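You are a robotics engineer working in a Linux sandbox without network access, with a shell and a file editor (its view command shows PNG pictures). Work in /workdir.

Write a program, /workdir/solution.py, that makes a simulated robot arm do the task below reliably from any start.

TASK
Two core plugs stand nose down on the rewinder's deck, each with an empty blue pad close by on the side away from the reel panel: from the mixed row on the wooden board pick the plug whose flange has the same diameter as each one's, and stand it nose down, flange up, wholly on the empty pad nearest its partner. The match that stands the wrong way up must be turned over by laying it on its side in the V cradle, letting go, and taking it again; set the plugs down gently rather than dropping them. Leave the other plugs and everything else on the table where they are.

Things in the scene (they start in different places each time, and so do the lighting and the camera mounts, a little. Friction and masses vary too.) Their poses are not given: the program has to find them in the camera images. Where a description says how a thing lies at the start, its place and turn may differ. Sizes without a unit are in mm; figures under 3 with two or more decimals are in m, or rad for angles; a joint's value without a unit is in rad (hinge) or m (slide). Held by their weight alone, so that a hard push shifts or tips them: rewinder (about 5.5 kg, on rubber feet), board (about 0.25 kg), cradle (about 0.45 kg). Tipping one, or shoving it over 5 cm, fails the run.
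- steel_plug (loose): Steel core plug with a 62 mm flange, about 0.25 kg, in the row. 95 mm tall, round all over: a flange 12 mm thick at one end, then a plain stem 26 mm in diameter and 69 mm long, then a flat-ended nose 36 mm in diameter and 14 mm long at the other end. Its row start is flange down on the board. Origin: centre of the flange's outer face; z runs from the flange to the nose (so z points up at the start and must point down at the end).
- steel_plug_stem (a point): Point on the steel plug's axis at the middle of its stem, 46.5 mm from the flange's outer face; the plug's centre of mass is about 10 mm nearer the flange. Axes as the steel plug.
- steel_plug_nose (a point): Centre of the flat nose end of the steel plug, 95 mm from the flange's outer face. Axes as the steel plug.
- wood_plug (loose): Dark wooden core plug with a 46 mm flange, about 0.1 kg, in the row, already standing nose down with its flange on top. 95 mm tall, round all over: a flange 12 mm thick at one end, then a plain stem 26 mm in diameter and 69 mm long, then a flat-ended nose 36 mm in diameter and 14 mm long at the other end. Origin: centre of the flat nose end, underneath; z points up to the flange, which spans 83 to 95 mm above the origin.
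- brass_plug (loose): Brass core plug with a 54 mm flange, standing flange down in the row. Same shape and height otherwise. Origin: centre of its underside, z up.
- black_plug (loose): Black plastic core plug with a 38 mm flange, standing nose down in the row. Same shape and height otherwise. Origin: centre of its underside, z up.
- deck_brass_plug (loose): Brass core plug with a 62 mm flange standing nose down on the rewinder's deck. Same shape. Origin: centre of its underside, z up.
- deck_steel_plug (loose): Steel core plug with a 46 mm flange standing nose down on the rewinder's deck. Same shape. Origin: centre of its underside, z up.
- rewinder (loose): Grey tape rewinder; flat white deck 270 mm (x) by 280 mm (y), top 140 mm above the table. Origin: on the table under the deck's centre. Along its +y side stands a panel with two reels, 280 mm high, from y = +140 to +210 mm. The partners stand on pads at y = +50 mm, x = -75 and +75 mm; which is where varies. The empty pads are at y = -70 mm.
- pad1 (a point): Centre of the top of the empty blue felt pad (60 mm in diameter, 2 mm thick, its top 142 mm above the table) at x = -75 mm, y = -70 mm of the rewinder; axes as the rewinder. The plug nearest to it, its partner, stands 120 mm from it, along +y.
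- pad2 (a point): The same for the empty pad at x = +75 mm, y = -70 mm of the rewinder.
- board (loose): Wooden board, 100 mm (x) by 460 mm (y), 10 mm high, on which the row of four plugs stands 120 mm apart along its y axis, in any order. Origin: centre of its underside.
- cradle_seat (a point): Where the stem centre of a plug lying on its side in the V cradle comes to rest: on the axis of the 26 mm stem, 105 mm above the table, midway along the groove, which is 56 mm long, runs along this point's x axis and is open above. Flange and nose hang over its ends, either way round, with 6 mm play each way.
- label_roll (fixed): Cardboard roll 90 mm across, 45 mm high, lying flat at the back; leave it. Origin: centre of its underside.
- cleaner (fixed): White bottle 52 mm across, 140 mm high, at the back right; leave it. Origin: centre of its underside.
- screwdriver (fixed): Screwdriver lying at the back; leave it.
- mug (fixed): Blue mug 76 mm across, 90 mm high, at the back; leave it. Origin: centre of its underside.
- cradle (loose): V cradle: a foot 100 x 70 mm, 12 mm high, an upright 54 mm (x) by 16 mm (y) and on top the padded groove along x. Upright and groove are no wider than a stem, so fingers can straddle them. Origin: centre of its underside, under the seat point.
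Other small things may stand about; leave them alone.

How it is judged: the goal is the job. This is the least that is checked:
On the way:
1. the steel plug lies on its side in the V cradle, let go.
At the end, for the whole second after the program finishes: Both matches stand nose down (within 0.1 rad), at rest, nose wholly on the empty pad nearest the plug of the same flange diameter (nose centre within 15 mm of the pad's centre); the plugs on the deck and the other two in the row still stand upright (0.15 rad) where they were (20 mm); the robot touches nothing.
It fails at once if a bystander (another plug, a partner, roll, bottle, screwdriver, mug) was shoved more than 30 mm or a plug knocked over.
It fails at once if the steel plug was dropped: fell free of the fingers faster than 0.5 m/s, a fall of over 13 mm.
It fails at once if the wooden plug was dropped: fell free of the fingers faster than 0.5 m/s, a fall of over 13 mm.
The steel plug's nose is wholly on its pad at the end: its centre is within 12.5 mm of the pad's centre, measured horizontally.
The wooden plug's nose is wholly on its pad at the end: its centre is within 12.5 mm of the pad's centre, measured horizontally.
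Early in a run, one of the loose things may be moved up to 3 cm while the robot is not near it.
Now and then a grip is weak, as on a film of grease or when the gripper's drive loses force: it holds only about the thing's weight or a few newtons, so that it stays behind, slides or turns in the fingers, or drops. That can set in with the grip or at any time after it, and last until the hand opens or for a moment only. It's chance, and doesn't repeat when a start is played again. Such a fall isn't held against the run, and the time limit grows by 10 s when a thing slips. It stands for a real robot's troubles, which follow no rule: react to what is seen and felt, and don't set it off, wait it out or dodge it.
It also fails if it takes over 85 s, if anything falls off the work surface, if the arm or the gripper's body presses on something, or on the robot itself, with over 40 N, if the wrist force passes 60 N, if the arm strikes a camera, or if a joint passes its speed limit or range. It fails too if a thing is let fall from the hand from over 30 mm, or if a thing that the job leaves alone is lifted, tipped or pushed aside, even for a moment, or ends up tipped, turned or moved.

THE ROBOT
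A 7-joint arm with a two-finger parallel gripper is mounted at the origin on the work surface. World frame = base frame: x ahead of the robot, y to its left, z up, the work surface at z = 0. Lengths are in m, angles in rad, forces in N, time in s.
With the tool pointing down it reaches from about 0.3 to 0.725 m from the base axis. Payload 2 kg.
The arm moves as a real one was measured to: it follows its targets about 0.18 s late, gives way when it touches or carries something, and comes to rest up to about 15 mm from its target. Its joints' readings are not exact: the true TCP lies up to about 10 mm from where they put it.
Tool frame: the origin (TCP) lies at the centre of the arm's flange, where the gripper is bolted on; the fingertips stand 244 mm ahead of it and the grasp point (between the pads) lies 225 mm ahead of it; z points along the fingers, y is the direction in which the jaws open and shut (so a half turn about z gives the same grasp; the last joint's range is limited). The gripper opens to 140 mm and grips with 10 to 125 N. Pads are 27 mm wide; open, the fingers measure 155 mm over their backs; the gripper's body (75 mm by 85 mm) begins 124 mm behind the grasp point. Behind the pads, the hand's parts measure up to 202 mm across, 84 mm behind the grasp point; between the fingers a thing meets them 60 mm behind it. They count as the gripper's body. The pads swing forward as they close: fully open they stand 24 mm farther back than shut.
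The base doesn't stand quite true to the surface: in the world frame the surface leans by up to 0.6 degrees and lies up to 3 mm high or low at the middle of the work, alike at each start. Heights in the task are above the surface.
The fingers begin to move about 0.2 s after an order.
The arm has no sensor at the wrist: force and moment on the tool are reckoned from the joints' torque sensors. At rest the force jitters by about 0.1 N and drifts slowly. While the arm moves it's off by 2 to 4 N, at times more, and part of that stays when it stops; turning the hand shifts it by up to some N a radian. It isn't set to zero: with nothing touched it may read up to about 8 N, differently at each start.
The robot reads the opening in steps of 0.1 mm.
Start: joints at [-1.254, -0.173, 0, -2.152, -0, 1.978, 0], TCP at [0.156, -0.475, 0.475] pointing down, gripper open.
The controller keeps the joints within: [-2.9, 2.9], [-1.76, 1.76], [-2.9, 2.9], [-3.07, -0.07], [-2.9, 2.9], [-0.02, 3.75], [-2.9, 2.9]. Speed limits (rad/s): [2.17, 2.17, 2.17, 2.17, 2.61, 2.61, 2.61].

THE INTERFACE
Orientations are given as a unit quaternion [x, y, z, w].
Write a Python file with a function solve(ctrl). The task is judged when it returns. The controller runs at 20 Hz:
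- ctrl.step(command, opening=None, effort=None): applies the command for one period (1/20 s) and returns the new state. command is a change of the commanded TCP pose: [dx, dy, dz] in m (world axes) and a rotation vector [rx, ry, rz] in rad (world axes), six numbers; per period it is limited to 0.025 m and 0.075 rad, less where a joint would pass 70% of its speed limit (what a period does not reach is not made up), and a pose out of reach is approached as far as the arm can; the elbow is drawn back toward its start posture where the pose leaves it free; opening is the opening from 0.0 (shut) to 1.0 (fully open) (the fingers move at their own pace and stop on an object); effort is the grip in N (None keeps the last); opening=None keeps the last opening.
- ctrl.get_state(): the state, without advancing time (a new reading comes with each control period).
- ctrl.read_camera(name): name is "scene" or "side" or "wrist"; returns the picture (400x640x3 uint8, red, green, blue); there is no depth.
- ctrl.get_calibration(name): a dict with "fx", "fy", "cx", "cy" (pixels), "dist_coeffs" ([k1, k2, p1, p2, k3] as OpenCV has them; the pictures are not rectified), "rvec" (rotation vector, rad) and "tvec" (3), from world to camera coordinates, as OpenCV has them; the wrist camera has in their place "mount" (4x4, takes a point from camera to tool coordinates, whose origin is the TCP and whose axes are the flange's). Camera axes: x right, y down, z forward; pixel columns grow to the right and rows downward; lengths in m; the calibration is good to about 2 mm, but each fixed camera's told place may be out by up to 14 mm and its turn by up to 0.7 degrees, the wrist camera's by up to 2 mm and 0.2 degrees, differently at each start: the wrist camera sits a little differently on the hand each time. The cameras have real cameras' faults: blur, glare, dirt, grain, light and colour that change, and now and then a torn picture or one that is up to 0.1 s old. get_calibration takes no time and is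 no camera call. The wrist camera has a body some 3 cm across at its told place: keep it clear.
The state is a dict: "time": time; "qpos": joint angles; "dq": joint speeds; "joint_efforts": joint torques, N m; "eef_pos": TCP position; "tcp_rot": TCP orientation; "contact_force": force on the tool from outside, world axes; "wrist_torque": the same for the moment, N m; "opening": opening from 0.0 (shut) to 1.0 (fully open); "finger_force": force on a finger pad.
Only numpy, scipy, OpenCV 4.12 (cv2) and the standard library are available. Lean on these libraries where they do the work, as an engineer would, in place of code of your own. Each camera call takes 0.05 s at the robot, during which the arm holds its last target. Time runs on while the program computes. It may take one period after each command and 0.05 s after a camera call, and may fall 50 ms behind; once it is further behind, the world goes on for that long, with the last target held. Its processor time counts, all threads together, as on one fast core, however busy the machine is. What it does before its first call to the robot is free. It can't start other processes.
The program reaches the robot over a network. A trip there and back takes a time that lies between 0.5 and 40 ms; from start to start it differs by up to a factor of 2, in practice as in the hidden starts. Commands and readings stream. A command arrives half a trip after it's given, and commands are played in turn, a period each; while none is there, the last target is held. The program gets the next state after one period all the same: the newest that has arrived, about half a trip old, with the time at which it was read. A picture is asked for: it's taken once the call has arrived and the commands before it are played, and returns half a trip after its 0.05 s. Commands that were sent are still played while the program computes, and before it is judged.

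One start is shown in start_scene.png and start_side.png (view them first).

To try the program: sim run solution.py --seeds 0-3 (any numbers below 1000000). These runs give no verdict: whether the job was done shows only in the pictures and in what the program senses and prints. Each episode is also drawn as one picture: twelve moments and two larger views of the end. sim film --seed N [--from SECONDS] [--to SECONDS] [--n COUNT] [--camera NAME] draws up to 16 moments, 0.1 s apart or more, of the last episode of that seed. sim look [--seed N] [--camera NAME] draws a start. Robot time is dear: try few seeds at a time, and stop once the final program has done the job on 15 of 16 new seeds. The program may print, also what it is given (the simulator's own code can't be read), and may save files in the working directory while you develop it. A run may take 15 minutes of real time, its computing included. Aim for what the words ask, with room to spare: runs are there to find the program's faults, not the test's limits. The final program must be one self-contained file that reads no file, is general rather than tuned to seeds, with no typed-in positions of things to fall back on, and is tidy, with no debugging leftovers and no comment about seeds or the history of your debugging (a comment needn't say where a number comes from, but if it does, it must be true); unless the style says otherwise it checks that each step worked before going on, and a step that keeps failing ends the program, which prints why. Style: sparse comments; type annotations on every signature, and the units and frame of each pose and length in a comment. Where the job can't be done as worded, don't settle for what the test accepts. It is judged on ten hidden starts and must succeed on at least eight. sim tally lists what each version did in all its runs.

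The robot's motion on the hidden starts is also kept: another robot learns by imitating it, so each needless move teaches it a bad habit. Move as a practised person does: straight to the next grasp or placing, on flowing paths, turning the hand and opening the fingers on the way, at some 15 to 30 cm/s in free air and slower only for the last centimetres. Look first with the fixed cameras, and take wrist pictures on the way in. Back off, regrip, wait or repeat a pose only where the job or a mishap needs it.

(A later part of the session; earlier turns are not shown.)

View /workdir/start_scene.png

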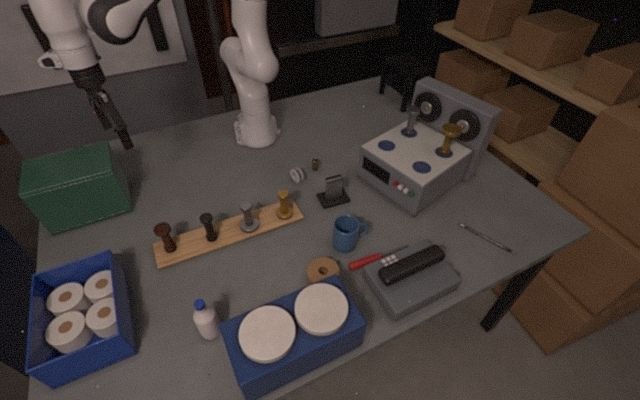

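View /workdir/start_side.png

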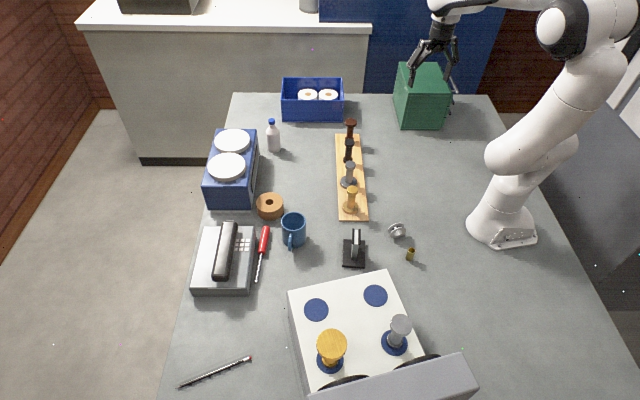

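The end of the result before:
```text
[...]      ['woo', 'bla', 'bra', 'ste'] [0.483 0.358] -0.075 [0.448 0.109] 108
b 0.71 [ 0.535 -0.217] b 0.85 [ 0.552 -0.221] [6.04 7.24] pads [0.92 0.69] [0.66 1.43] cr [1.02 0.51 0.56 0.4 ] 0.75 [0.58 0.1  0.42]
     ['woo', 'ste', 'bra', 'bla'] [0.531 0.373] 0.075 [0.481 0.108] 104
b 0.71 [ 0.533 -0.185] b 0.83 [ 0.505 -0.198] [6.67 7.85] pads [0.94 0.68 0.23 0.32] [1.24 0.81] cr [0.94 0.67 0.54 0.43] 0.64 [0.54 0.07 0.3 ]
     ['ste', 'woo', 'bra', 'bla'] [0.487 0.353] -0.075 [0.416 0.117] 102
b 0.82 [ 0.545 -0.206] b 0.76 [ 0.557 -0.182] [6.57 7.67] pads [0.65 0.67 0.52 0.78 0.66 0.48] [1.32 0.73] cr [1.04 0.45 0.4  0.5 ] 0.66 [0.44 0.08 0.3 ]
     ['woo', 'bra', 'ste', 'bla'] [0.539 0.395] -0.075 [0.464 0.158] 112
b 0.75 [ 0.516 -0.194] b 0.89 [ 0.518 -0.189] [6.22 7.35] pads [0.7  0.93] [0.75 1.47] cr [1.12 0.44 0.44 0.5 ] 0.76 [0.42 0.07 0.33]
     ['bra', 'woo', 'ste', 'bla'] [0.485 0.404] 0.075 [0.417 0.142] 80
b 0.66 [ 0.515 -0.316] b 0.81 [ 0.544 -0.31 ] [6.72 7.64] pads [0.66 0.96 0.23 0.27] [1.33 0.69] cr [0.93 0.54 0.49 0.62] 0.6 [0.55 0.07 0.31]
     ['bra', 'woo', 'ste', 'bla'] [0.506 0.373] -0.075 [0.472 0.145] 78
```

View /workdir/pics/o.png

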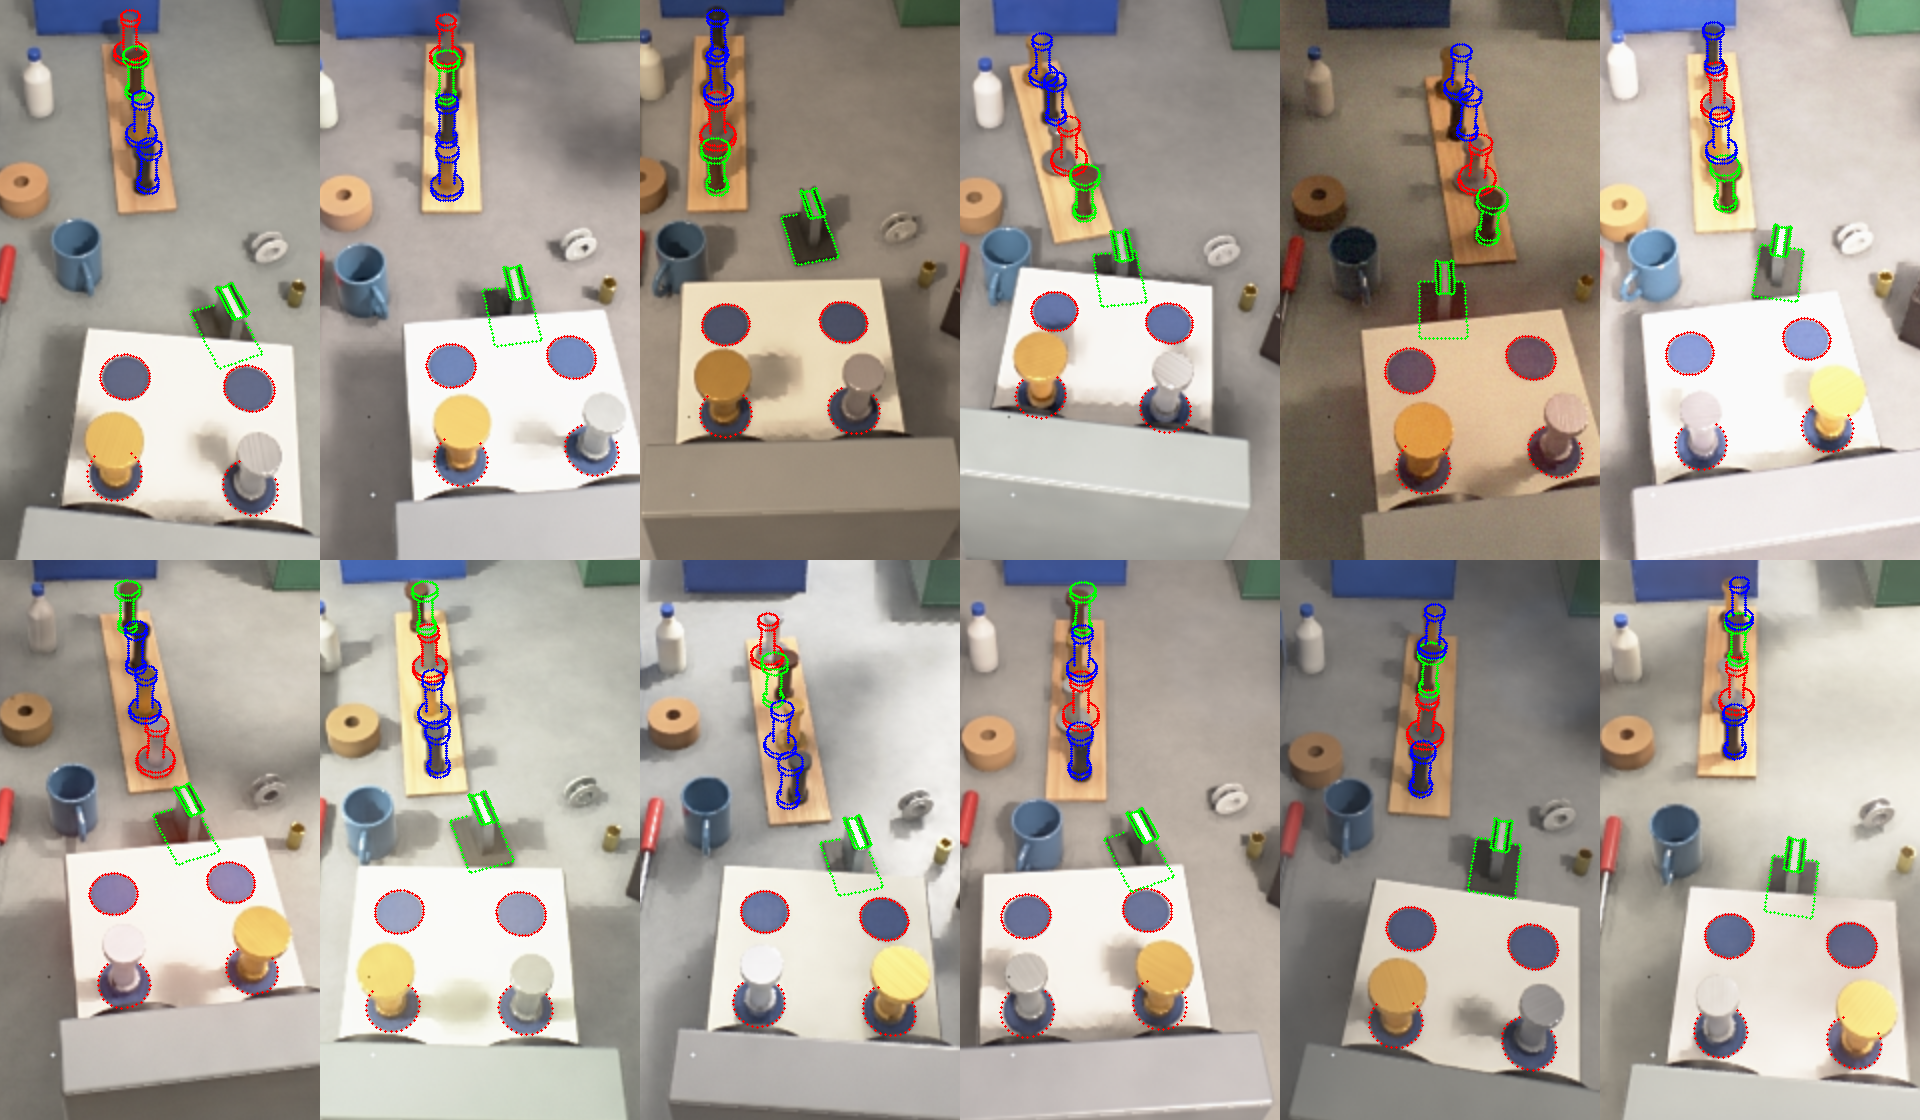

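```bash
cd /workdir; cat > p2_task.py <<'E'


# ---------------------------------------------------------------- the arm

# A hand vector is (x, y, z, yaw, tilt): the grasp point in the world (m), the heading of the
# tool's x axis, and how far the fingers swing from straight down towards that heading (rad).
PERIOD, LAG = 0.05, 0.20  # s
TRAVEL_SPEED, TURN_SPEED, TOUCH_SPEED = 0.21, 0.75, 0.02  # mean m/s, mean rad/s, m/s
GRIP_FORCE, TOUCH_FORCE, BUMP_FORCE = 70.0, 4.5, 25.0  # N


def tool_rotation(yaw: float, tilt: float) -> Rotation:
    return Rotation.from_euler("ZYX", [yaw, -tilt, np.pi])


def shifted(hand: Array, shift: Array) -> Array:
    """The hand vector moved by a world shift (m)."""
    return hand + np.r_[shift, 0.0, 0.0]


def eased(phase: float) -> float:
    """Share of a stroke done at a phase: smooth start, steady middle, smooth stop."""
    ramp = 0.35
    near = min(max(min(phase, 1 - phase), 0.0), 0.5)
    rising = min(near, ramp)
    share = (rising / 2 - ramp * np.sin(np.pi * rising / ramp) / (2 * np.pi) + near - rising) / (1 - ramp)
    return share if phase < 0.5 else 1 - share


class Arm:
    """Plays overlapping strokes of the hand vector and trims away the arm's tracking error."""

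    def __init__(self, ctrl: Any) -> None:
        self.ctrl = ctrl
        self.state = ctrl.get_state()
        self.wrist = ctrl.get_calibration("wrist")
        self.sent = self.tool  # commanded TCP pose
        self.goal = np.r_[self.grasp_point, heading(self.sent[:, 0]), 0.0]
        self.strokes: list[tuple[float, float, Array]] = []  # start, duration, change
        self.clock = 0.0
        self.history = [(self.state["time"], self.goal)]
        self.trim = np.zeros(6)  # added to the grasp point (m) and the turn (rad), world axes
        self.error = np.zeros(6)
        self.trimming = True
        self.opening = FULL_OPENING

    @property
    def tool(self) -> Array:
        """Measured TCP pose."""
        pose = make_pose(self.state["eef_pos"])
        pose[:3, :3] = Rotation.from_quat(self.state["tcp_rot"]).as_matrix()
        return pose

    @property
    def grasp_point(self) -> Array:
        return transform(self.tool, GRASP_POINT)

    @property
    def width(self) -> float:
        """Measured opening, m."""
        return self.state["opening"] * FULL_OPENING

    @property
    def reference(self) -> Array:
        return self.goal - sum(change * (1 - eased((self.clock - start) / duration))
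                               for start, duration, change in self.strokes)

    @property
    def time_left(self) -> float:
        return max((start + duration - self.clock for start, duration, _ in self.strokes), default=0.0)

    def tick(self) -> None:
        self.clock += PERIOD
        hand = self.reference
        self.strokes = [s for s in self.strokes if s[0] + s[1] > self.clock]
        self.history = self.history[-15:] + [(self.state["time"], hand)]
        times, hands = zip(*self.history)
        due = np.array([np.interp(times[-1] - LAG - PERIOD, times, k) for k in np.transpose(hands)])
        self.error = np.r_[due[:3] - self.grasp_point,
                           (tool_rotation(*due[3:]) * Rotation.from_quat(self.state["tcp_rot"]).inv()).as_rotvec()]
        if self.trimming:
            limit = np.repeat([0.04, 0.15], 3)
            self.trim = np.clip(self.trim + 2.2 * PERIOD * self.error, -limit, limit)

        rotation = Rotation.from_rotvec(self.trim[3:]) * tool_rotation(*hand[3:])
        move = hand[:3] + self.trim[:3] - rotation.apply(GRASP_POINT) - self.sent[:3, 3]
        turn = (rotation * Rotation.from_matrix(self.sent[:3, :3]).inv()).as_rotvec()
        share = 1 / max(1.0, np.linalg.norm(move) / 0.024, np.linalg.norm(turn) / 0.072)
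        self.sent[:3, 3] += share * move
        self.sent[:3, :3] = Rotation.from_rotvec(share * turn).as_matrix() @ self.sent[:3, :3]
        self.state = self.ctrl.step(share * np.r_[move, turn], self.opening / FULL_OPENING, GRIP_FORCE)
        if np.linalg.norm(self.state["contact_force"]) > BUMP_FORCE + 15:
            raise StepFailed("the hand ran into something")

    def aim(self, hand: Array, duration: float | None = None) -> None:
        """Add a stroke to a hand vector; it blends with the strokes still under way."""
        change = hand - self.goal
        if duration is None:
            swing = tool_rotation(*hand[3:]).apply(GRASP_POINT) - tool_rotation(*self.goal[3:]).apply(GRASP_POINT)
            distance = max(np.linalg.norm(change[:3]), np.linalg.norm(change[:3] - swing))
            turn = np.linalg.norm(change[3:])
            duration = max(distance / TRAVEL_SPEED, turn / TURN_SPEED, 2.2 * np.sqrt(distance), 0.25)
        self.strokes.append((self.clock, duration, change))
        self.goal = hand.copy()

    def move(self, hand: Array, overlap: float = 0.0, duration: float | None = None) -> None:
        """Go to a hand vector, returning overlap (s) early so that the next stroke blends in."""
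        self.aim(hand, duration)
        while self.time_left > overlap + 1e-6:
            self.tick()

    def wait(self, seconds: float) -> None:
        for _ in range(round(seconds / PERIOD)):
            self.tick()

    def settle(self, tolerance: float = 0.0015, patience: float = 0.9) -> None:
        """Finish the strokes and come within a tolerance (m) of the goal."""
        deadline = self.clock + self.time_left + patience
        while self.clock < deadline and (
                self.time_left > 0 or np.linalg.norm(self.goal[:3] - self.grasp_point) > tolerance):
            self.tick()

    def halt(self) -> None:
        """Drop the strokes and stay where the hand is."""
        self.goal, self.strokes = self.reference, []
        self.goal[:3] = self.grasp_point
        self.history = [(self.state["time"], self.goal)]

    def lower_until_touch(self, hand: Array) -> float | None:
        """Come down on a hand vector; the height (m) above it at which something was felt."""
        near, beyond = 0.010, 0.014  # m
        self.aim(shifted(hand, 0.5 * near * UP))
        forces: list[float] = []
        while self.time_left > 0.25:
            self.tick()
            forces.append(self.state["contact_force"][2])
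        self.aim(shifted(hand, -beyond * UP), (0.5 * near + beyond) / TOUCH_SPEED + 0.3)
        deadline = self.clock + self.time_left + 0.4
        free = np.median(forces[-5:])
        while self.clock < deadline:
            self.tick()
            forces.append(self.state["contact_force"][2])
            height = self.grasp_point[2] - hand[2]
            if height > near:
                free = np.median(forces[-8:])
            else:
                self.trimming = False
            if min(forces[-2:]) - free > TOUCH_FORCE:
                self.halt()
                return height
        return None

    def close(self) -> None:
        self.opening = 0.0
        self.wait(0.25)
        for _ in range(20):
            before = self.width
            self.tick()
            if abs(self.width - before) < 3e-4 and (self.state["finger_force"] > 5 or self.width < 0.003):
                break

    def open(self, width: float) -> None:
        """Open to a width (m), returning as soon as the fingers are well on their way."""
        start, self.opening = self.width, width
        for _ in range(20):
            self.tick()
            if self.width > min(start + 0.012, width - 0.003):
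                self.trimming = True
                return
        raise StepFailed("the gripper does not open")

    def photograph(self) -> tuple[View, Array]:
        """A wrist picture, placed in the tool frame, and the TCP pose it was taken from."""
        before = self.tool
        image = self.ctrl.read_camera("wrist")
        self.state = self.ctrl.get_state()
        tool = self.tool
        tool[:3, 3] = (tool[:3, 3] + before[:3, 3]) / 2
        tool[:3, :3] = Rotation.from_matrix([before[:3, :3], tool[:3, :3]]).mean().as_matrix()
        return View(image, self.wrist, self.wrist["mount"], finger_solids(self.width)), tool


# ---------------------------------------------------------------- the job

@dataclass(frozen=True)
class Grip:
    slant: float  # rad from the fingers' direction to the plug's axis, towards the tool's x
    station: float  # m along the plug's axis where the fingers' centre line crosses it
    depth: float  # m by which the fingertips reach past that point
    clearance: float  # opening (m) for getting on and off
    on_flange: bool = False


FROM_NOSE_SIDE = Grip(np.radians(144), 0.0355, 0.010, 0.064)
FROM_FLANGE_SIDE = Grip(np.radians(58), 0.054, 0.012, 0.080)
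FROM_ABOVE = Grip(0.0, 0.0, 0.036, 0.080, on_flange=True)
CARRY_HEIGHT = 0.185  # m, grasp point above the table while a plug passes over the row
# Direction of the plug's axis as an angle from straight down towards the hand's heading.
NOSE_DOWN, NOSE_AHEAD, NOSE_UP = 0.0, np.pi / 2, np.pi


def nominal_hold(grip: Grip) -> Array:
    """The plug's pose in the tool frame when it is held as intended."""
    return make_pose((0, 0, FINGERTIP - 0.001 - grip.depth), 0.0, grip.slant) @ make_pose((0, 0, -grip.station))


def slant_of(hold: Array) -> float:
    return float(np.arctan2(hold[0, 2], hold[2, 2]))


def hand_for(hold: Array, station: float, point: Array, yaw: float, direction: float) -> Array:
    """Hand vector that brings a station (m) of a held plug's axis to a world point (m)."""
    tilt = wrap(direction - slant_of(hold))
    lever = tool_rotation(yaw, tilt).apply(transform(hold, (0, 0, station)) - GRASP_POINT)
    return np.r_[point - lever, yaw, tilt]


def fixed_view(ctrl: Any, name: str, frames: int) -> View:
    calibration = ctrl.get_calibration(name)
    world_to_camera = make_pose(np.ravel(calibration["tvec"]))
    world_to_camera[:3, :3] = Rotation.from_rotvec(np.ravel(calibration["rvec"])).as_matrix()
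    image = np.mean([ctrl.read_camera(name) for _ in range(frames)], 0, dtype=np.float32)
    return View(image, calibration, np.linalg.inv(world_to_camera))


class Job:
    def __init__(self, ctrl: Any) -> None:
        scene, side = fixed_view(ctrl, "scene", 3), fixed_view(ctrl, "side", 2)
        self.plugs = find_row([scene, side])
        self.rewinder, self.pad_x = find_rewinder(side)
        self.cradle = find_cradle(side)
        self.arm = Arm(ctrl)
        feet = np.array([pose[:3, 3] for pose in self.plugs.values()])
        self.row_yaw = wrap(heading(feet[feet[:, 1].argmin()] - feet[feet[:, 1].argmax()]), self.deck_yaw, np.pi)
        self.hold = np.eye(4)
        self.sideways = 0.0

    @property
    def deck_yaw(self) -> float:
        return heading(-self.rewinder[:, 1])

    def to_world(self, view: View, tool: Array, plug: Plug | None = None) -> View:
        solids = finger_solids(self.arm.width) + (plug.solids(self.hold) if plug else [])
        view.place(tool @ self.arm.wrist["mount"], [transform(tool, s) for s in solids])
        return view

    def measure_hold(self, view: View, plug: Plug) -> None:
        fit = search(view, plug.outline, [self.hold], grid(0.008, 0.002, (0, 2)), (0.006, 0.003, 0.004, 0.01, 0.06, 0.01))
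        if fit.support < 0.35:
            raise StepFailed("lost")
        self.hold = fit.pose
        self.sideways = fit.pose[1, 3]

    def pick(self, plug: Plug, grip: Grip, direction: float) -> None:
        arm = self.arm
        hold = nominal_hold(grip)
        hold[1, 3] = self.sideways

        def target() -> Array:
            return hand_for(hold, 0, self.plugs[plug][:3, 3], self.row_yaw, direction)
        arm.opening = grip.clearance
        hover = shifted(target(), -0.02 * np.array([np.cos(self.row_yaw), np.sin(self.row_yaw), 0]))
        hover[2] = 0.150
        arm.move(shifted(hover, 0.05 * UP), 0.6)
        arm.move(hover)
        arm.wait(0.15)
        view, tool = arm.photograph()
        fit = search(self.to_world(view, tool), plug.outline, [self.plugs[plug]], grid(0.055, 0.002), (0.02, 0.02, 0.008, 0, 0, 0))
        if fit.support < 0.35:
            raise StepFailed("no plug")
        self.plugs[plug] = fit.pose
        arm.aim(np.r_[target()[:2], hover[2:]], 0.5)
        arm.move(target(), duration=0.9)
        self.take(plug, grip)

    def take(self, plug: Plug, grip: Grip) -> None:
        arm = self.arm
        arm.settle()
        arm.trimming = False
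        arm.close()
        arm.trimming = True
        self.hold = np.linalg.inv(arm.tool) @ self.plugs[plug]
        self.hold = make_pose(self.hold[:3, 3], 0, slant_of(self.hold))
        self.hold[1, 3] = self.sideways

    def lay(self, plug: Plug) -> None:
        arm = self.arm
        arm.move(np.r_[arm.goal[:2], CARRY_HEIGHT, arm.goal[3:]], 0.45)
        yaw = wrap(heading(self.cradle[:, 0]), self.deck_yaw, np.pi)
        ahead = np.array([np.cos(yaw), np.sin(yaw), 0])
        arm.move(np.r_[(self.cradle[:3, 3] + 0.115 * ahead)[:2], CARRY_HEIGHT, yaw, np.radians(-25)])
        arm.wait(0.15)
        view, tool = arm.photograph()
        self.measure_hold(view, plug)
        fit = search(self.to_world(view, tool, plug), cradle_outline, turned(self.cradle, (-.08, 0, .08)), grid(0.05, 0.002), (0.02, 0.02, 0.008, 0, 0, 0.2))
        if fit.support < 0.35:
            raise StepFailed("no cradle")
        self.cradle = fit.pose
        yaw = wrap(heading(self.cradle[:, 0]), self.deck_yaw, np.pi)
        hand = hand_for(self.hold, STEM_MIDDLE, transform(self.cradle, SEAT_HEIGHT * UP), yaw, NOSE_AHEAD)
        arm.move(shifted(hand, 0.038 * UP), 0.1)
        arm.lower_until_touch(hand)
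        self.plugs[plug] = arm.tool @ self.hold
        arm.open(FROM_FLANGE_SIDE.clearance)
        hold = nominal_hold(FROM_FLANGE_SIDE)
        hold[1, 3] = self.sideways
        arm.move(hand_for(hold, STEM_MIDDLE, transform(self.plugs[plug], STEM_MIDDLE * UP), yaw, NOSE_AHEAD))
        arm.wait(0.15)
        view, tool = arm.photograph()
        start = make_pose(transform(self.plugs[plug], STEM_MIDDLE * UP), yaw, np.pi / 2) @ make_pose(-STEM_MIDDLE * UP)
        fit = search(self.to_world(view, tool), plug.outline, [start], grid(0.02, 0.002), (0.01, 0.01, 0.006, 0.02, 0.02, 0.03))
        if fit.support < 0.35:
            raise StepFailed("no plug in cradle")
        self.plugs[plug] = fit.pose
        arm.move(hand_for(hold, STEM_MIDDLE, transform(self.plugs[plug], STEM_MIDDLE * UP), yaw, NOSE_AHEAD))
        self.take(plug, FROM_FLANGE_SIDE)

    def stand(self, plug: Plug, grip: Grip) -> None:
        arm = self.arm

        def target() -> Array:
            pad = transform(self.rewinder, (self.pad_x[plug], EMPTY_PAD_Y, PAD_TOP))
            return hand_for(self.hold, PLUG_LENGTH, pad, self.deck_yaw, NOSE_DOWN)
        hover = shifted(target(), 0.035 * UP - 0.02 * self.rewinder[:3, 1])
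        arm.move(np.r_[arm.goal[:2], hover[2] if not grip.on_flange else 0.22, arm.goal[3:]], 0.5)
        arm.move(hover)
        arm.wait(0.15)
        view, tool = arm.photograph()
        self.measure_hold(view, plug)
        fit = search(self.to_world(view, tool, plug), pads_outline, [self.rewinder], grid(0.055, 0.002), (0.02, 0.02, 0.008, 0.008, 0.008, 0.1))
        if fit.support < 0.35:
            raise StepFailed("no pads")
        self.rewinder = fit.pose
        hand = target()
        arm.move(shifted(hand, 0.025 * UP), 0.3)
        arm.lower_until_touch(hand)
        arm.open(grip.clearance)
        arm.move(shifted(arm.goal, tool_rotation(*arm.goal[3:]).apply((0, 0, -0.05)) + 0.04 * UP), 0.3)

    def run(self) -> None:
        self.pick(STEEL, FROM_NOSE_SIDE, NOSE_UP)
        self.lay(STEEL)
        self.stand(STEEL, FROM_FLANGE_SIDE)
        self.pick(WOOD, FROM_ABOVE, NOSE_DOWN)
        self.stand(WOOD, FROM_ABOVE)
        self.arm.settle()


def solve(ctrl: Any) -> None:
    try:
        Job(ctrl).run()
    except StepFailed as failure:
        print(f"Stopped: {failure}.")
E
cat > dbg.py <<'E'


import pickle as _pk, time as _tm
_solve, _search = solve, search
_L = {'log': [], 'fits': [], 'pics': [], 'fixed': []}
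class _C:
    def __init__(s, c): s.c = c
    def __getattr__(s, n): return getattr(s.c, n)
    def read_camera(s, n):
        im = s.c.read_camera(n); st = s.c.get_state(); _L['pics'].append((n, st, im)); return im
_tick = Arm.tick
def _t(self):
    _tick(self); _L['log'].append((self.state, self.reference, self.error.copy(), self.trim.copy(), self.opening))
Arm.tick = _t
def search(view, shape, starts, shifts, slack, *a, **k):
    t = _tm.process_time(); f = _search(view, shape, starts, shifts, slack, *a, **k)
    if _L['log']:
        P = view.edges(shape, f.pose)[0]; px, d = view.project(P); s0 = starts[len(starts)//2]
        name = getattr(getattr(shape, '__self__', None), 'name', shape.__name__)
        txt = f"{_L['log'][-1][0]['time']:.1f} {name[:6]} sup {f.support:.2f} seen {f.seen:.2f} d {(1000*(f.pose-s0)[:3,3]).round(1)} {np.degrees(Rotation.from_matrix(f.pose[:3,:3]@s0[:3,:3].T).as_rotvec()).round(1)}"
        print(txt, 'at', (1000*f.pose[:3,3]).round(1), f'{_tm.process_time()-t:.2f}s')
        _L['fits'].append((len(_L['pics'])-1, px, view.visible(px, d), txt))
    return f
def _wrap(cls, n):
    o = getattr(cls, n)
    def w(self, *a, **k):
        r = o(self, *a, **k); s = self.state
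        print(f"{s['time']:.1f} {n} -> {r} width {1000*self.width:.1f} ff {s['finger_force']:.0f} F {s['contact_force'].round(1)} err {(1000*self.error[:3]).round(1)} {np.degrees(self.error[3:]).round(1)} q {s['qpos'].round(1)}")
        return r
    setattr(cls, n, w)
for _n in ('lower_until_touch', 'close'): _wrap(Arm, _n)
def solve(ctrl):
    np.set_printoptions(suppress=True, linewidth=200)
    _L['cal'] = {n: ctrl.get_calibration(n) for n in ('scene', 'side', 'wrist')}
    try: _solve(_C(ctrl))
    finally:
        tag = f"{_L['cal']['side']['tvec'][0]*1e6:.0f}"; print('tag', tag)
        _pk.dump(_L, open(f'/workdir/d/r{tag}.pkl', 'wb'))
E
cat > mk.sh <<'E'
cat p1_vision.py p2_task.py > solution.py; cat solution.py dbg.py > dev.py
E
cat > show.py <<'E'
import pickle,sys,cv2,numpy as np
ims=[]
for tag in sys.argv[1:]:
    L=pickle.load(open(f'd/r{tag}.pkl','rb'))
    for i,(n,s,im) in enumerate(L['pics']):
        if n!='wrist' and i<6: continue
        im=im.copy();y=12
        cv2.putText(im,f"{s['time']:.1f}",(590,392),0,.5,(255,0,255),1)
        for k,px,vis,txt in L['fits']:
            if k==i:
                for p,v in zip(px,vis):
                    if abs(p).max()<2000: cv2.circle(im,tuple(np.round(p).astype(int)),1,(255,0,0) if v else (0,200,0),-1)
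                cv2.putText(im,txt,(2,y),0,.42,(255,0,255),1);y+=14
        ims.append(im)
while len(ims)%3: ims.append(ims[0]*0)
cv2.imwrite('pics/w.png',np.vstack([np.hstack(ims[i:i+3]) for i in range(0,len(ims),3)])[...,::-1])
E
sh mk.sh; sim run dev.py --seeds 0-1
```

```text
seed 0: ran (32.87 s, 0.78 s of it while the program computed)
  peaks (forces smoothed over 0.04 s; joint_speed as a share of its limit): {'wrist_N': 5.03, 'joint_speed': 0.68}
  printed:
    3.1 steel  sup 0.58 seen 1.00 d [ 16.8 -21.2   8.6] [ 0. -0. -0.] at [ 528.6 -490.7   18.6] 0.10s
    5.5 close -> None width 32.6 ff 68 F [ 3.   0.4 -7.2] err [-7.6  7.9 -3.2] [1.2 0.6 0.3] q [-0.6  0.5 -0.  -1.9 -1.1  2.6  1.8]
    8.8 steel  sup 0.77 seen 0.65 d [ 1.6 -1.8 -0.1] [0.1 3.5 0.1] at [-28.4  -1.8 258.7] 0.05s
    8.8 cradle sup 0.76 seen 0.32 d [ 10.1 -35.3  -1.6] [-0.   0.  -2.8] at [402.8 149.4  -1.6] 0.04s
    9.9 lower_until_touch -> 0.016207182810289628 width 23.0 ff 79 F [ 0.8 -1.4  3.9] err [ 7.5  0.5 16.9] [ 0.7 -0.9 -0.6] q [-0.2  0.2  0.  -2.3  0.8  1.8  0.6]
    12.5 steel  sup 0.76 seen 0.97 d [ 16.7   2.6 -12. ] [-1.5 -0.4 -1.7] at [399.6 197.  107.5] 0.05s
    14.0 close -> None width 22.3 ff 70 F [-0.2  2.1 -7.2] err [ 0.2 -0.8  0.3] [ 0.2 -0.3  0.1] q [ 0.2 -0.   0.4 -2.4 -0.6  2.1  2.3]
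    16.6 steel  sup 0.71 seen 0.63 d [ 0.7 -0.3 -0.1] [-0.2 -0.4  0.4] at [-44.8  -2.1 203.5] 0.05s
    16.6 pads_o sup 0.88 seen 0.28 d [  2.2 -10.9  -6.9] [-0.3  0.1  0.2] at [481.8 390.2  -6.9] 0.03s
    18.0 lower_until_touch -> 0.002006223006247254 width 22.3 ff 70 F [ 2.2 -0.5  3.8] err [  4.2  -1.5 -13.9] [-1.2  0.3 -0. ] q [ 0.2  0.2 -0.  -2.3  1.4  2.1  0.8]
    21.7 wooden sup 0.71 seen 1.00 d [  3.3 -19.2   3. ] [-0.  0. -0.] at [ 508.7 -368.9  108. ] 0.05s
    24.0 close -> None width 43.4 ff 69 F [ 3.1  1.5 -6.9] err [-3.1  1.1 -0.3] [ 0.   0.7 -0.3] q [-0.5  0.4 -0.1 -1.9  0.1  2.3  0.8]
    27.8 wooden sup 0.68 seen 0.77 d [-1.8  0.7 -0.2] [-1.3  1.4  0. ] at [ -3.4  -1.4 207.5] 0.05s
    27.8 pads_o sup 0.77 seen 0.66 d [12.3 -3.5 11.8] [-0.  -0.2 -0.8] at [494.2 386.8   4.9] 0.03s
    29.6 lower_until_touch -> None width 43.4 ff 69 F [ 3.1  0.5 -4. ] err [-1.5 -2.8 -8. ] [ 0.2 -0.9  0. ] q [ 0.4 -0.1  0.3 -2.1  0.   2.1  2.3]
    tag 542753
seed 1: ran (13.4 s, 0.62 s of it while the program computed)
  peaks (forces smoothed over 0.04 s; joint_speed as a share of its limit): {'wrist_N': 7.18, 'joint_speed': 0.7}
  printed:
    3.0 steel  sup 0.58 seen 1.00 d [ -1.1 -11.    9.3] [-0. -0. -0.] at [ 479.9 -490.3   19.3] 0.06s
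    5.4 close -> None width 26.5 ff 57 F [-0.7 -0.6  0.4] err [-5.2  5.6 -0.1] [0.9 0.5 0.2] q [-0.7  0.4  0.  -2.  -1.1  2.5  1.9]
    8.4 steel  sup 0.76 seen 0.49 d [ 0.5 -0.1 -0.5] [ 0.1 -1.9  0.1] at [-25.1  -0.1 257.9] 0.05s
    8.4 cradle sup 0.59 seen 0.77 d [ 27.4 -14.4 -10.9] [ 0.  -0.  -3.9] at [456.6 128.6 -10.9] 0.05s
    9.6 lower_until_touch -> 0.02037556475411291 width 23.4 ff 79 F [-2.7 -5.   0.3] err [11.5 -1.  13.6] [ 0.1 -1.  -0.5] q [-0.2  0.1 -0.  -2.4  1.   2.   0.7]
    12.0 steel  sup 0.16 seen 0.97 d [ -0.3 -11.5   3.1] [-0.   0.   0.8] at [446.3 165.9 117.6] 0.05s
    Stopped: no plug in cradle.
    tag 525122
seed 0 drawn, picture: /workdir/pics/film_17_0.png
seed 1 drawn, picture: /workdir/pics/film_17_1.png
2 run
```

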